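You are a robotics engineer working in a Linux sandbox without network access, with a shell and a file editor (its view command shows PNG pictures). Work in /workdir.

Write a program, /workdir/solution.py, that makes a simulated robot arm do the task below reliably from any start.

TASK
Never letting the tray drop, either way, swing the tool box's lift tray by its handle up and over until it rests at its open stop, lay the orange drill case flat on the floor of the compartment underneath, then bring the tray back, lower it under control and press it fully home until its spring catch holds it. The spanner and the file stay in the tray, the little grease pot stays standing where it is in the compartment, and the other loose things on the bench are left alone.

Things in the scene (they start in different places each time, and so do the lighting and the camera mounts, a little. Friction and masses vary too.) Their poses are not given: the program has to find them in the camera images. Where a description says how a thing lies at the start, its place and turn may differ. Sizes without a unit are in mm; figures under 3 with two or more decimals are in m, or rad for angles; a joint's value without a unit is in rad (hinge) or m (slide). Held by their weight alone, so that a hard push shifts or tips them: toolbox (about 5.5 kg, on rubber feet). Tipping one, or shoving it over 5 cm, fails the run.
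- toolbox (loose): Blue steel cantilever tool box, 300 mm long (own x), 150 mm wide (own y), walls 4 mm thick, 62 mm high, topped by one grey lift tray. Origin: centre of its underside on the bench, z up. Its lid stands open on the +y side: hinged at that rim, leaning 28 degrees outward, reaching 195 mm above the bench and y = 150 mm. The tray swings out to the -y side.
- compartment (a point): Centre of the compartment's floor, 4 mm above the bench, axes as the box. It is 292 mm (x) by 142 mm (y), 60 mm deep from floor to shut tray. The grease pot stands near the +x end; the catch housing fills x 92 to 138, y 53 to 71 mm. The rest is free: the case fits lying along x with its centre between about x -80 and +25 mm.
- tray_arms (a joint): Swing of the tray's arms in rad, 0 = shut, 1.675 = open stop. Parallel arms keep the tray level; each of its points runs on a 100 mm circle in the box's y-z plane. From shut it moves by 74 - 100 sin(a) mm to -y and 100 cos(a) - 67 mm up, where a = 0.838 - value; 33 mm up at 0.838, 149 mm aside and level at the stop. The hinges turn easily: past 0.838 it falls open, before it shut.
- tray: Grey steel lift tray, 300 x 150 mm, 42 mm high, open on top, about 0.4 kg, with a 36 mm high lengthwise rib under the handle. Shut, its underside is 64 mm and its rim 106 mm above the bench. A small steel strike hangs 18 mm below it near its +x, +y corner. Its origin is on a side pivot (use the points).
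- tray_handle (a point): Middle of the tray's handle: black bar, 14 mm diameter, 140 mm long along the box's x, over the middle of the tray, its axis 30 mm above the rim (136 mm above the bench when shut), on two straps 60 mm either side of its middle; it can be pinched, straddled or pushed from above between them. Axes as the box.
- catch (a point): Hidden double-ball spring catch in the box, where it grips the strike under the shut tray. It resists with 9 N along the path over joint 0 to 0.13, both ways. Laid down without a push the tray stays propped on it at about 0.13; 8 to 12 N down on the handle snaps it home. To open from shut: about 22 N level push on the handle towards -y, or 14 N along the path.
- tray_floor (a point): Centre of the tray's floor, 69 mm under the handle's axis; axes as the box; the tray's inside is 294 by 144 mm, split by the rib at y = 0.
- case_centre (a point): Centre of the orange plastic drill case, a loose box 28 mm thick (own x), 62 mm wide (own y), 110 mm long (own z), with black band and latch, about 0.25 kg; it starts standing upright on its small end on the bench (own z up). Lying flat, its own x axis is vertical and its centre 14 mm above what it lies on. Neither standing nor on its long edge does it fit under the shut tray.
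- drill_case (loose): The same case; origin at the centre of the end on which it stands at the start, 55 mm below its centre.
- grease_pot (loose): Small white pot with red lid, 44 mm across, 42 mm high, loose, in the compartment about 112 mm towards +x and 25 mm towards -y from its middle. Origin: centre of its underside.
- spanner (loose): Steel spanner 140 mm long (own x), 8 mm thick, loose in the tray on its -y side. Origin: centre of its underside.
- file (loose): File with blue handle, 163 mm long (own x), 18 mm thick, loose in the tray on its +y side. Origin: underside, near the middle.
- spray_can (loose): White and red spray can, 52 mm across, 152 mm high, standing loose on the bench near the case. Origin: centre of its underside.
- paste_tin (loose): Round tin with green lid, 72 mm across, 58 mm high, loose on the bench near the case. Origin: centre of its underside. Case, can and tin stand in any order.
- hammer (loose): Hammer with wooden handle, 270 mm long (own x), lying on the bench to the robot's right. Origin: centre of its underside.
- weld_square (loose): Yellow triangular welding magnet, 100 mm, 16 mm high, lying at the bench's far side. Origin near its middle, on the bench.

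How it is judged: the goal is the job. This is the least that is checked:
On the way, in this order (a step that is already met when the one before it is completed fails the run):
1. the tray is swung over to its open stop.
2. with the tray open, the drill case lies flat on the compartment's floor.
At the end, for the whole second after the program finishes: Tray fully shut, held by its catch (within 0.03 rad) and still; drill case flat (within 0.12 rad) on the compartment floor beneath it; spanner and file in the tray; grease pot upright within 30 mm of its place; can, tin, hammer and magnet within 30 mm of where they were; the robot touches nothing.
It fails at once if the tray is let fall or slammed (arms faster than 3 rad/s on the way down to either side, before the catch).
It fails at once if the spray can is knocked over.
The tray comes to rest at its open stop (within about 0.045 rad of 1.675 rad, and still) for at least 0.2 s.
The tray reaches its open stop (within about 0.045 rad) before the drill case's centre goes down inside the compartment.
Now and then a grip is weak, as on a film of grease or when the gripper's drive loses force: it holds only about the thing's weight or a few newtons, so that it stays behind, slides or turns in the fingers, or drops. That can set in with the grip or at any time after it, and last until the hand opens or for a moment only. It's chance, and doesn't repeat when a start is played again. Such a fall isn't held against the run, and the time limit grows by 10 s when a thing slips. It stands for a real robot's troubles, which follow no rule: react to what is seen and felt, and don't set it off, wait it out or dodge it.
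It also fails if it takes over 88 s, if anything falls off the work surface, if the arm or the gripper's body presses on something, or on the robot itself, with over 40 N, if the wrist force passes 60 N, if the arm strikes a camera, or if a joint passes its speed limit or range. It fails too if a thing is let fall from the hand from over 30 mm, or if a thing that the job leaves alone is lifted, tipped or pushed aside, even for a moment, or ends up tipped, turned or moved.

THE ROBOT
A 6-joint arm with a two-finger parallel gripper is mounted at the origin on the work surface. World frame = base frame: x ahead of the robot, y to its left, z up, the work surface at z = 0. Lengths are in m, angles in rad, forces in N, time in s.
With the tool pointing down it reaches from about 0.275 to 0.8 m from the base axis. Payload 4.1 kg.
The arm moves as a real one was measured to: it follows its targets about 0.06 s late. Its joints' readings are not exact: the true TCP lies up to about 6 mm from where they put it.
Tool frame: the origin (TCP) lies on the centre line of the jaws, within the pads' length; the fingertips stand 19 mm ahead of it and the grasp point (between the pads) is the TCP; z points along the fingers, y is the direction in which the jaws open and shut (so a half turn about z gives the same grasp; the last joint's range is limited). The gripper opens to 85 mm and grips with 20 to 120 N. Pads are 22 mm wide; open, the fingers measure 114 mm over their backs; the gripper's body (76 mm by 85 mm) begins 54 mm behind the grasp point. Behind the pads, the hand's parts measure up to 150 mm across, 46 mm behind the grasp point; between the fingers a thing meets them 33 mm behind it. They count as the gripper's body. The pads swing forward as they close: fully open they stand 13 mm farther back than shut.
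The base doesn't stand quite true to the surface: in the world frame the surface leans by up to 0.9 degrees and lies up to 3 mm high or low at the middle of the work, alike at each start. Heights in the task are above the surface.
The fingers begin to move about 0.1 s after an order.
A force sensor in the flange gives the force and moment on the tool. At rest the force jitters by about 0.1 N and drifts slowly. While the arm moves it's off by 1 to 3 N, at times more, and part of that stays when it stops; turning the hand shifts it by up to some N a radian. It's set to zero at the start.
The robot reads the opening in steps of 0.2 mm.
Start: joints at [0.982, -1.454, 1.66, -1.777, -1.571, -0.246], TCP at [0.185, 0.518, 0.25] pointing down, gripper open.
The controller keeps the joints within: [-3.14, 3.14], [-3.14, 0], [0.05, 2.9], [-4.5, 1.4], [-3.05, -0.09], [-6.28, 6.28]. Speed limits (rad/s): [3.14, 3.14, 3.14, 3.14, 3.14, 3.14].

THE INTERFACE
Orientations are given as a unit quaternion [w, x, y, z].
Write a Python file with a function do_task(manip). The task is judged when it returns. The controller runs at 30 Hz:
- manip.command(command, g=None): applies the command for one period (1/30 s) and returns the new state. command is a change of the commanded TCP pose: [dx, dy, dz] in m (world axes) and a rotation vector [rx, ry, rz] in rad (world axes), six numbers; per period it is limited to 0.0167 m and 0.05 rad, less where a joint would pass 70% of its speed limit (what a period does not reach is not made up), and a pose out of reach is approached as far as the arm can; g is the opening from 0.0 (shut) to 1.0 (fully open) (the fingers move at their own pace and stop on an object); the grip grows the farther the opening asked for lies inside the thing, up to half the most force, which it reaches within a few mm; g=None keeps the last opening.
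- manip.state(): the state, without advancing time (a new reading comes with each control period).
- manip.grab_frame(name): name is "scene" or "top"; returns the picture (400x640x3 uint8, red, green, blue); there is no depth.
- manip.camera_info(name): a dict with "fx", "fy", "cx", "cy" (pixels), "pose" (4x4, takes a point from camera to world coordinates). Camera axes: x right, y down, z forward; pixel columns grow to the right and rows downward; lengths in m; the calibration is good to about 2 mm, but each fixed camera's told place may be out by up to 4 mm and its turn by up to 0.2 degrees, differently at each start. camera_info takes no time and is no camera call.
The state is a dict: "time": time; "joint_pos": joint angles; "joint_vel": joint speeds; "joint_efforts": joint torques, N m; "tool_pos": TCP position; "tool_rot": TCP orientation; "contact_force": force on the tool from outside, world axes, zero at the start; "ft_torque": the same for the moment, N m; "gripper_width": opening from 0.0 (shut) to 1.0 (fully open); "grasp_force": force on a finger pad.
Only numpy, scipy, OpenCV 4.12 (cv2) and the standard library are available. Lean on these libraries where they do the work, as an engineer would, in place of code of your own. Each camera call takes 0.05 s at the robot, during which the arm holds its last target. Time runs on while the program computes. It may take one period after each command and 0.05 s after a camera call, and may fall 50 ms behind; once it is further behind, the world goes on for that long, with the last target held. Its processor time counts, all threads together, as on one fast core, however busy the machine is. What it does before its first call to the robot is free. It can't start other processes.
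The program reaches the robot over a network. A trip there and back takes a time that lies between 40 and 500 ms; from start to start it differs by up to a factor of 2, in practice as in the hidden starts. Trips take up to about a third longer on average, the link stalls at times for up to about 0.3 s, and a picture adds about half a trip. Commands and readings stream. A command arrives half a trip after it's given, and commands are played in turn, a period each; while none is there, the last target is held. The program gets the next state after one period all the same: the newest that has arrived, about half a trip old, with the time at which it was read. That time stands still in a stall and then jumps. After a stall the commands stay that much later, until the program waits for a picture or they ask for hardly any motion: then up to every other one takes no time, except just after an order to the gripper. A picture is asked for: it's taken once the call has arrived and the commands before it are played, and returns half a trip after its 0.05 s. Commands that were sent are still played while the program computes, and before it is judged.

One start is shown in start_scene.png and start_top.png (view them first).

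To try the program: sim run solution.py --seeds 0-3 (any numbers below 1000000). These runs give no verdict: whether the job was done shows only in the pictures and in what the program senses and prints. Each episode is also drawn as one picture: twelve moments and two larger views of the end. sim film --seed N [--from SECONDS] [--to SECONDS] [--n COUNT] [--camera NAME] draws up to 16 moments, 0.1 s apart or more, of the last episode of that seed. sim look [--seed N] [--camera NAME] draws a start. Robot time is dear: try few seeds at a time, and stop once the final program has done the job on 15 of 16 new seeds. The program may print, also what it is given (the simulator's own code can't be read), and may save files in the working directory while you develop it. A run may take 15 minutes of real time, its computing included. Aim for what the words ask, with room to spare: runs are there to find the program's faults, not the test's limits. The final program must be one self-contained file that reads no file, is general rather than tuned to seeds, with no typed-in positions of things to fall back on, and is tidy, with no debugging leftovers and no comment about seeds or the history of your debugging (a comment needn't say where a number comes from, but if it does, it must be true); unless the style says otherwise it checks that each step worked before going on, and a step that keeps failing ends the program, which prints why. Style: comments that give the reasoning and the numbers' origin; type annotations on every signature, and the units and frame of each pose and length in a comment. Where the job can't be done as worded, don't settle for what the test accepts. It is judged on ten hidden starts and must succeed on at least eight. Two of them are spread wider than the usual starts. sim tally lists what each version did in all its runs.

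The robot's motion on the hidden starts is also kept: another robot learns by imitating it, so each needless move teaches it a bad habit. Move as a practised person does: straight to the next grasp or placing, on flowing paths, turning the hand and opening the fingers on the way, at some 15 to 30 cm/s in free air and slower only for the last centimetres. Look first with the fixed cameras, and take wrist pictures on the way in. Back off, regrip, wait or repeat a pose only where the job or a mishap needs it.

View /workdir/start_scene.png

View /workdir/start_top.png

```bash
cd /workdir; ls -la; sim --help; nproc; python3 -V; python3 -c "import numpy,scipy,cv2;print(numpy.__version__,scipy.__version__,cv2.__version__)"
```

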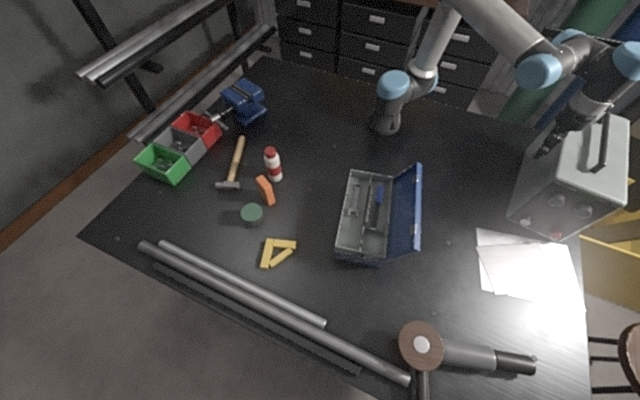

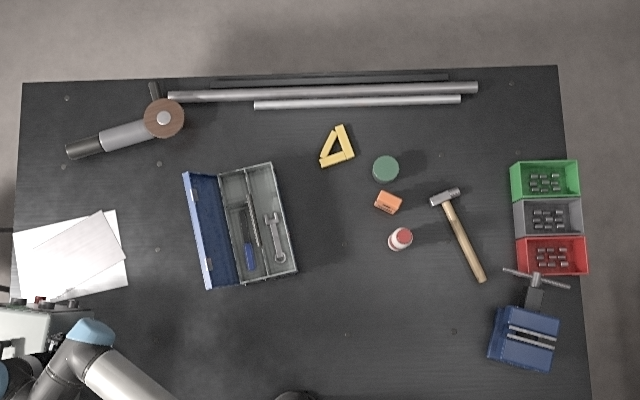

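```text
total 724
drwxr-xr-x  3 agent agent   4096 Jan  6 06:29 .
drwxr-xr-x 23 root  root    4096 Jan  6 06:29 ..
drwxr-xr-x  2 agent agent   4096 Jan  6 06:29 pics
-rw-r--r--  1 agent agent 394835 Jan  1  1970 start_scene.png
-rw-r--r--  1 agent agent 328763 Jan  1  1970 start_top.png
usage: sim [-h] {run,look,film,tally} ...

positional arguments:
  {run,look,film,tally}

options:
  -h, --help            show this help message and exit
4
Python 3.13.15
2.3.5 1.16.1 4.12.0
```

```bash
cd /workdir; ls pics; for c in run look film tally; do sim $c --help; done; sim tally
cat > cap.py <<'E'
import numpy as np, cv2, pickle, time, os
def do_task(manip):
    s=manip.state(); print(s)
    d={}
    for n in ("scene","top"):
        d[n]=manip.grab_frame(n); d[n+"_i"]=manip.camera_info(n); print(d[n+"_i"]); print(manip.state()["time"])
    os.makedirs("/workdir/caps",exist_ok=True)
    pickle.dump(d,open(f"/workdir/caps/{time.time():.3f}.pkl","wb"))
    for i in range(8): print(manip.command([0]*6)["time"])
E
```

```text
usage: sim run [-h] [--seeds SEEDS] [--film] program

positional arguments:
  program

options:
  -h, --help     show this help message and exit
  --seeds SEEDS
  --film
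usage: sim look [-h] [--seed SEED] [--camera CAMERA]

options:
  -h, --help       show this help message and exit
  --seed SEED
  --camera CAMERA
usage: sim film [-h] [--seed SEED] [--from START] [--to STOP] [--n N]
                [--camera CAMERA]

options:
  -h, --help       show this help message and exit
  --seed SEED
  --from START
  --to STOP
  --n N
  --camera CAMERA
usage: sim tally [-h] [program]

positional arguments:
  program

options:
  -h, --help  show this help message and exit
no runs yet
```

```bash
cd /workdir; time sim run cap.py --seeds 0-7; ls caps pics
```

```text
seed 0: ran (2.07 s)
  peaks (forces smoothed over 0.04 s; joint_speed as a share of its limit): {'wrist_N': 0.02, 'joint_speed': 0.0}
  printed:
    {'time': 0.0, 'joint_pos': array([ 0.981876, -1.453512,  1.660032, -1.777296, -1.5708  , -0.246156]), 'joint_vel': array([ 1.36213614e-03, -1.30260676e-03, -4.64267147e-03,  3.95233155e-05,
           -3.97659585e-03,  2.83682787e-04]), 'joint_efforts': array([-1.10869099e-03, -2.81266427e+01, -2.26452691e+01, -2.51712689e+00,
           -4.68459260e-03,  1.86309023e-03]), 'tool_pos': array([0.18485669, 0.51797271, 0.25029665]), 'tool_rot': array([ 5.36868727e-06,  8.17340779e-01,  5.76154538e-01, -8.82297872e-06]), 'contact_force': array([0., 0., 0.]), 'ft_torque': array([-9.06042205e-05, -1.27483033e-03,  7.71158123e-04]), 'grasp_force': 0.0, 'gripper_width': 1.0001405152224825}
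    {'fx': 271.72315064434895, 'fy': 271.72315064434895, 'cx': 320.6772832777035, 'cy': 194.78855864548572, 'pose': array([[-0.44679108,  0.75262499, -0.48366658,  0.99363556],
           [ 0.89458581,  0.38170371, -0.23241881,  0.12135619],
           [ 0.00969313, -0.53652391, -0.84382945,  0.8693091 ],
           [ 0.        ,  0.        ,  0.        ,  1.        ]])}
    0.1667
    {'fx': 545.8566957320951, 'fy': 545.8566957320951, 'cx': 314.4756269245879, 'cy': 207.07127136719959, 'pose': array([[ 0.01237665, -0.98684949,  0.16116729,  0.31953149],
           [-0.99991493, -0.01155087,  0.00605968, -0.09747115],
           [-0.00411837, -0.16122858, -0.9869085 ,  1.54121884],
           [ 0.        ,  0.        ,  0.        ,  1.        ]])}
    0.375
    0.4083
    0.4583
    0.4917
    0.5083
    0.5417
    0.5667
    0.6
    0.6583
seed 1: ran (1.99 s)
  peaks (forces smoothed over 0.04 s; joint_speed as a share of its limit): {'wrist_N': 0.02, 'joint_speed': 0.0}
  printed:
    {'time': 0.0, 'joint_pos': array([ 0.9819  , -1.453488,  1.660008, -1.77732 , -1.570788, -0.246084]), 'joint_vel': array([-0.00088019,  0.00027808, -0.00416442,  0.0012541 ,  0.00226309,
            0.00311298]), 'joint_efforts': array([-1.02144928e-04, -2.81327292e+01, -2.26429718e+01, -2.51643757e+00,
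            4.44542115e-04,  4.32885279e-03]), 'tool_pos': array([0.18485074, 0.51799234, 0.25029786]), 'tool_rot': array([-4.54535062e-06,  8.17354606e-01,  5.76134922e-01,  2.16275355e-07]), 'contact_force': array([0., 0., 0.]), 'ft_torque': array([0.01477601, 0.0098501 , 0.00556776]), 'grasp_force': 0.0, 'gripper_width': 1.0001405152224825}
    {'fx': 271.72315064434895, 'fy': 271.72315064434895, 'cx': 320.6772832777035, 'cy': 194.78855864548572, 'pose': array([[-0.49259258,  0.74921451, -0.44275295,  0.9769207 ],
           [ 0.87023352,  0.42009183, -0.25732563,  0.14150756],
           [-0.0067952 , -0.51205515, -0.85892569,  0.87176409],
           [ 0.        ,  0.        ,  0.        ,  1.        ]])}
    0.1417
    {'fx': 545.8566957320951, 'fy': 545.8566957320951, 'cx': 314.4756269245879, 'cy': 207.07127136719959, 'pose': array([[ 0.01407906, -0.98612423,  0.16541094,  0.32136789],
           [-0.99976253, -0.016635  , -0.01407687, -0.07746448],
           [ 0.01663315, -0.16517347, -0.98612426,  1.52479874],
           [ 0.        ,  0.        ,  0.        ,  1.        ]])}
    0.3167
    0.35
    0.3917
    0.4
    0.4667
    0.4917
    0.525
    0.5417
    0.6
seed 2: ran (2.15 s)
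  peaks (forces smoothed over 0.04 s; joint_speed as a share of its limit): {'wrist_N': 0.02, 'joint_speed': 0.0}
  printed:
    {'time': 0.0, 'joint_pos': array([ 0.981936, -1.453488,  1.66002 , -1.777296, -1.570824, -0.246072]), 'joint_vel': array([-0.00128455, -0.00174643,  0.00066655,  0.00255899,  0.00069191,
           -0.00210061]), 'joint_efforts': array([-1.09201650e-03, -2.81368207e+01, -2.26454505e+01, -2.51721942e+00,
           -4.26342183e-03, -3.33704620e-03]), 'tool_pos': array([0.18483409, 0.51798549, 0.25028965]), 'tool_rot': array([ 1.87243202e-05,  8.17347692e-01,  5.76144730e-01, -1.01047919e-05]), 'contact_force': array([0., 0., 0.]), 'ft_torque': array([-0.00022683,  0.00214663,  0.00161876]), 'grasp_force': 0.0, 'gripper_width': 1.0001405152224825}
    {'fx': 271.72315064434895, 'fy': 271.72315064434895, 'cx': 320.6772832777035, 'cy': 194.78855864548572, 'pose': array([[-0.50014658,  0.73361459, -0.46006851,  0.96679823],
           [ 0.86580677,  0.4329985 , -0.25078066,  0.14600061],
           [ 0.01523262, -0.52375752, -0.85173119,  0.86594083],
           [ 0.        ,  0.        ,  0.        ,  1.        ]])}
    0.2333
    {'fx': 545.8566957320951, 'fy': 545.8566957320951, 'cx': 314.4756269245879, 'cy': 207.07127136719959, 'pose': array([[ 0.00264153, -0.98710155,  0.16007357,  0.31743375],
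           [-0.99957522,  0.00203967,  0.02907265, -0.10516117],
           [-0.02902416, -0.16008237, -0.98667686,  1.52366551],
           [ 0.        ,  0.        ,  0.        ,  1.        ]])}
    0.45
    0.4833
    0.525
    0.55
    0.5833
    0.6
    0.625
    0.6917
    0.725
seed 3: ran (1.98 s)
  peaks (forces smoothed over 0.04 s; joint_speed as a share of its limit): {'wrist_N': 0.02, 'joint_speed': 0.0}
  printed:
    {'time': 0.0, 'joint_pos': array([ 0.981912, -1.453488,  1.659996, -1.777296, -1.570764, -0.246096]), 'joint_vel': array([-0.00181855,  0.0013266 , -0.0010406 ,  0.00320446, -0.00191344,
           -0.00133913]), 'joint_efforts': array([-4.97687470e-03, -2.81436948e+01, -2.26464962e+01, -2.51201201e+00,
           -2.07310420e-03, -6.59180923e-04]), 'tool_pos': array([0.18483829, 0.51799621, 0.25030126]), 'tool_rot': array([-1.35843470e-05,  8.17347692e-01,  5.76144730e-01, -9.69818603e-06]), 'contact_force': array([0., 0., 0.]), 'ft_torque': array([-0.01163233,  0.00182194,  0.00886762]), 'grasp_force': 0.0, 'gripper_width': 1.0001405152224825}
    {'fx': 271.72315064434895, 'fy': 271.72315064434895, 'cx': 320.6772832777035, 'cy': 194.78855864548572, 'pose': array([[-0.50686482,  0.72261166, -0.47002175,  0.9831546 ],
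           [ 0.86202377,  0.4260001 , -0.2746615 ,  0.14533603],
           [ 0.00175571, -0.54438617, -0.83883289,  0.86647714],
           [ 0.        ,  0.        ,  0.        ,  1.        ]])}
    0.1333
    {'fx': 545.8566957320951, 'fy': 545.8566957320951, 'cx': 314.4756269245879, 'cy': 207.07127136719959, 'pose': array([[ 0.0147588 , -0.99153248,  0.12901752,  0.34656498],
           [-0.99985547, -0.01354591,  0.01027343, -0.10897418],
           [-0.00843878, -0.12915049, -0.9915891 ,  1.5569838 ],
           [ 0.        ,  0.        ,  0.        ,  1.        ]])}
    0.3167
    0.35
    0.3667
    0.4
    0.45
    0.4833
    0.5167
    0.55
    0.5833
seed 4: ran (2.02 s)
  peaks (forces smoothed over 0.04 s; joint_speed as a share of its limit): {'wrist_N': 0.02, 'joint_speed': 0.0}
  printed:
    {'time': 0.0, 'joint_pos': array([ 0.981912, -1.453488,  1.660008, -1.777284, -1.570788, -0.246108]), 'joint_vel': array([-6.13737464e-04,  4.74314668e-04, -2.31777136e-03, -5.83288925e-05,
           -2.76948359e-03,  1.05500489e-03]), 'joint_efforts': array([-1.90149328e-03, -2.81404221e+01, -2.26465170e+01, -2.51537874e+00,
           -8.41445602e-03, -2.53353359e-03]), 'tool_pos': array([0.18483944, 0.51798694, 0.25029426]), 'tool_rot': array([ 1.92850575e-06,  8.17344235e-01,  5.76149634e-01, -1.65792087e-05]), 'contact_force': array([0., 0., 0.]), 'ft_torque': array([ 0.00206349, -0.0038594 ,  0.01806011]), 'grasp_force': 0.0, 'gripper_width': 1.0001405152224825}
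    {'fx': 271.72315064434895, 'fy': 271.72315064434895, 'cx': 320.6772832777035, 'cy': 194.78855864548572, 'pose': array([[-0.46088287,  0.71778517, -0.52189215,  1.00686946],
           [ 0.8873014 ,  0.38384989, -0.25564718,  0.13663041],
           [ 0.01682849, -0.58089905, -0.81380163,  0.8590121 ],
           [ 0.        ,  0.        ,  0.        ,  1.        ]])}
    0.15
    {'fx': 545.8566957320951, 'fy': 545.8566957320951, 'cx': 314.4756269245879, 'cy': 207.07127136719959, 'pose': array([[-0.02573908, -0.98658766,  0.16119024,  0.33764245],
           [-0.99962337,  0.02693657,  0.00524784, -0.10647746],
           [-0.00951936, -0.16099446, -0.9869094 ,  1.54931072],
           [ 0.        ,  0.        ,  0.        ,  1.        ]])}
    0.3417
    0.3667
    0.3917
    0.4417
    0.475
    0.5083
    0.5417
    0.5667
    0.6083
seed 5: ran (2.14 s)
  peaks (forces smoothed over 0.04 s; joint_speed as a share of its limit): {'wrist_N': 0.02, 'joint_speed': 0.0}
  printed:
    {'time': 0.0, 'joint_pos': array([ 0.981912, -1.453512,  1.660008, -1.777332, -1.570788, -0.246132]), 'joint_vel': array([ 0.00062176,  0.00312862, -0.00297631, -0.00150506, -0.0002735 ,
            0.0002327 ]), 'joint_efforts': array([-1.44237293e-03, -2.81489292e+01, -2.26511660e+01, -2.51323939e+00,
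           -9.66023555e-03,  2.16740060e-03]), 'tool_pos': array([0.18484506, 0.51799536, 0.25031186]), 'tool_rot': array([-1.10190002e-05,  8.17337321e-01,  5.76159442e-01,  1.70119462e-05]), 'contact_force': array([0., 0., 0.]), 'ft_torque': array([-0.01738089, -0.00611305, -0.00148283]), 'grasp_force': 0.0, 'gripper_width': 1.0001405152224825}
    {'fx': 271.72315064434895, 'fy': 271.72315064434895, 'cx': 320.6772832777035, 'cy': 194.78855864548572, 'pose': array([[-0.4878838 ,  0.72737005, -0.48259942,  1.00485494],
           [ 0.87290124,  0.40880371, -0.26631363,  0.14129312],
           [ 0.00357987, -0.55119174, -0.83437093,  0.86682538],
           [ 0.        ,  0.        ,  0.        ,  1.        ]])}
    0.1167
    {'fx': 545.8566957320951, 'fy': 545.8566957320951, 'cx': 314.4756269245879, 'cy': 207.07127136719959, 'pose': array([[-5.53732702e-03, -9.88079059e-01,  1.53847688e-01,
             3.24162502e-01],
           [-9.99984386e-01,  5.58703979e-03, -1.09221913e-04,
            -9.79239684e-02],
           [-7.51633270e-04, -1.53845891e-01, -9.88094569e-01,
             1.55644948e+00],
           [ 0.00000000e+00,  0.00000000e+00,  0.00000000e+00,
             1.00000000e+00]])}
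    0.4833
    0.5167
    0.55
    0.5833
    0.6167
    0.6417
    0.675
    0.725
    0.75
seed 6: ran (2.06 s)
  peaks (forces smoothed over 0.04 s; joint_speed as a share of its limit): {'wrist_N': 0.02, 'joint_speed': 0.0}
  printed:
    {'time': 0.0, 'joint_pos': array([ 0.981876, -1.453512,  1.660008, -1.777308, -1.570824, -0.246072]), 'joint_vel': array([-0.00201228,  0.00250213, -0.00115658, -0.00031436, -0.00231169,
            0.00129691]), 'joint_efforts': array([-3.34482662e-03, -2.81409120e+01, -2.26457576e+01, -2.51102898e+00,
            1.78753139e-04,  2.08198454e-03]), 'tool_pos': array([0.18486793, 0.51797854, 0.25030946]), 'tool_rot': array([1.00922103e-05, 8.17364976e-01, 5.76120209e-01, 1.22886615e-05]), 'contact_force': array([0., 0., 0.]), 'ft_torque': array([ 0.00214978, -0.01163157,  0.00802039]), 'grasp_force': 0.0, 'gripper_width': 1.0001405152224825}
    {'fx': 271.72315064434895, 'fy': 271.72315064434895, 'cx': 320.6772832777035, 'cy': 194.78855864548572, 'pose': array([[-0.47800428,  0.73224041, -0.48511431,  0.99521924],
           [ 0.87826099,  0.40663056, -0.25161325,  0.14760449],
           [ 0.01302092, -0.54632918, -0.83746933,  0.87469201],
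           [ 0.        ,  0.        ,  0.        ,  1.        ]])}
    0.15
    {'fx': 545.8566957320951, 'fy': 545.8566957320951, 'cx': 314.4756269245879, 'cy': 207.07127136719959, 'pose': array([[ 0.01751162, -0.98416613,  0.1763813 ,  0.31686415],
           [-0.9998283 , -0.01830586, -0.00287666, -0.09334327],
           [ 0.00605993, -0.17630064, -0.98431771,  1.52175926],
           [ 0.        ,  0.        ,  0.        ,  1.        ]])}
    0.3833
    0.425
    0.4583
    0.4833
    0.5167
    0.55
    0.5833
    0.6167
    0.6583
seed 7: ran (1.98 s)
  peaks (forces smoothed over 0.04 s; joint_speed as a share of its limit): {'wrist_N': 0.02, 'joint_speed': 0.0}
  printed:
    {'time': 0.0, 'joint_pos': array([ 0.981888, -1.453488,  1.659996, -1.777344, -1.570788, -0.24612 ]), 'joint_vel': array([-0.00155238, -0.00017104, -0.00122413,  0.00168108,  0.00141585,
           -0.00159066]), 'joint_efforts': array([-2.02201732e-03, -2.81356788e+01, -2.26495197e+01, -2.50660241e+00,
           -7.81999475e-03, -6.44855983e-03]), 'tool_pos': array([0.18486258, 0.51799854, 0.25030606]), 'tool_rot': array([-1.10188982e-05,  8.17347692e-01,  5.76144730e-01,  1.70120123e-05]), 'contact_force': array([0., 0., 0.]), 'ft_torque': array([ 0.01370692, -0.00477766, -0.01265566]), 'grasp_force': 0.0, 'gripper_width': 1.0001405152224825}
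    {'fx': 271.72315064434895, 'fy': 271.72315064434895, 'cx': 320.6772832777035, 'cy': 194.78855864548572, 'pose': array([[-0.46410577,  0.75594862, -0.46167902,  0.96933668],
           [ 0.88573546,  0.39084626, -0.25042342,  0.12627801],
           [-0.00886172, -0.52514844, -0.85096451,  0.84578573],
           [ 0.        ,  0.        ,  0.        ,  1.        ]])}
    0.125
    {'fx': 545.8566957320951, 'fy': 545.8566957320951, 'cx': 314.4756269245879, 'cy': 207.07127136719959, 'pose': array([[ 0.02859761, -0.98427963,  0.17428649,  0.30673156],
           [-0.99949978, -0.0258014 ,  0.0182889 , -0.09724447],
           [-0.01350455, -0.17472233, -0.98452513,  1.53264954],
           [ 0.        ,  0.        ,  0.        ,  1.        ]])}
    0.3167
    0.35
    0.3917
    0.425
    0.45
    0.475
    0.525
    0.5333
    0.5833
seed 0 drawn, picture: /workdir/pics/film_8_0.png
seed 1 drawn, picture: /workdir/pics/film_8_1.png
seed 2 drawn, picture: /workdir/pics/film_8_2.png
seed 3 drawn, picture: /workdir/pics/film_8_3.png
seed 4 drawn, picture: /workdir/pics/film_8_4.png
seed 5 drawn, picture: /workdir/pics/film_8_5.png
seed 6 drawn, picture: /workdir/pics/film_8_6.png
seed 7 drawn, picture: /workdir/pics/film_8_7.png
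8 run
caps:
1799217019.146.pkl
1799217019.645.pkl
1799217019.962.pkl
1799217020.039.pkl
1799217024.771.pkl
1799217024.909.pkl
1799217025.672.pkl
1799217026.056.pkl

pics:
film_8_0.png
film_8_1.png
film_8_2.png
film_8_3.png
film_8_4.png
film_8_5.png
film_8_6.png
film_8_7.png

real	0m17.772s
user	0m0.042s
sys	0m0.008s
```

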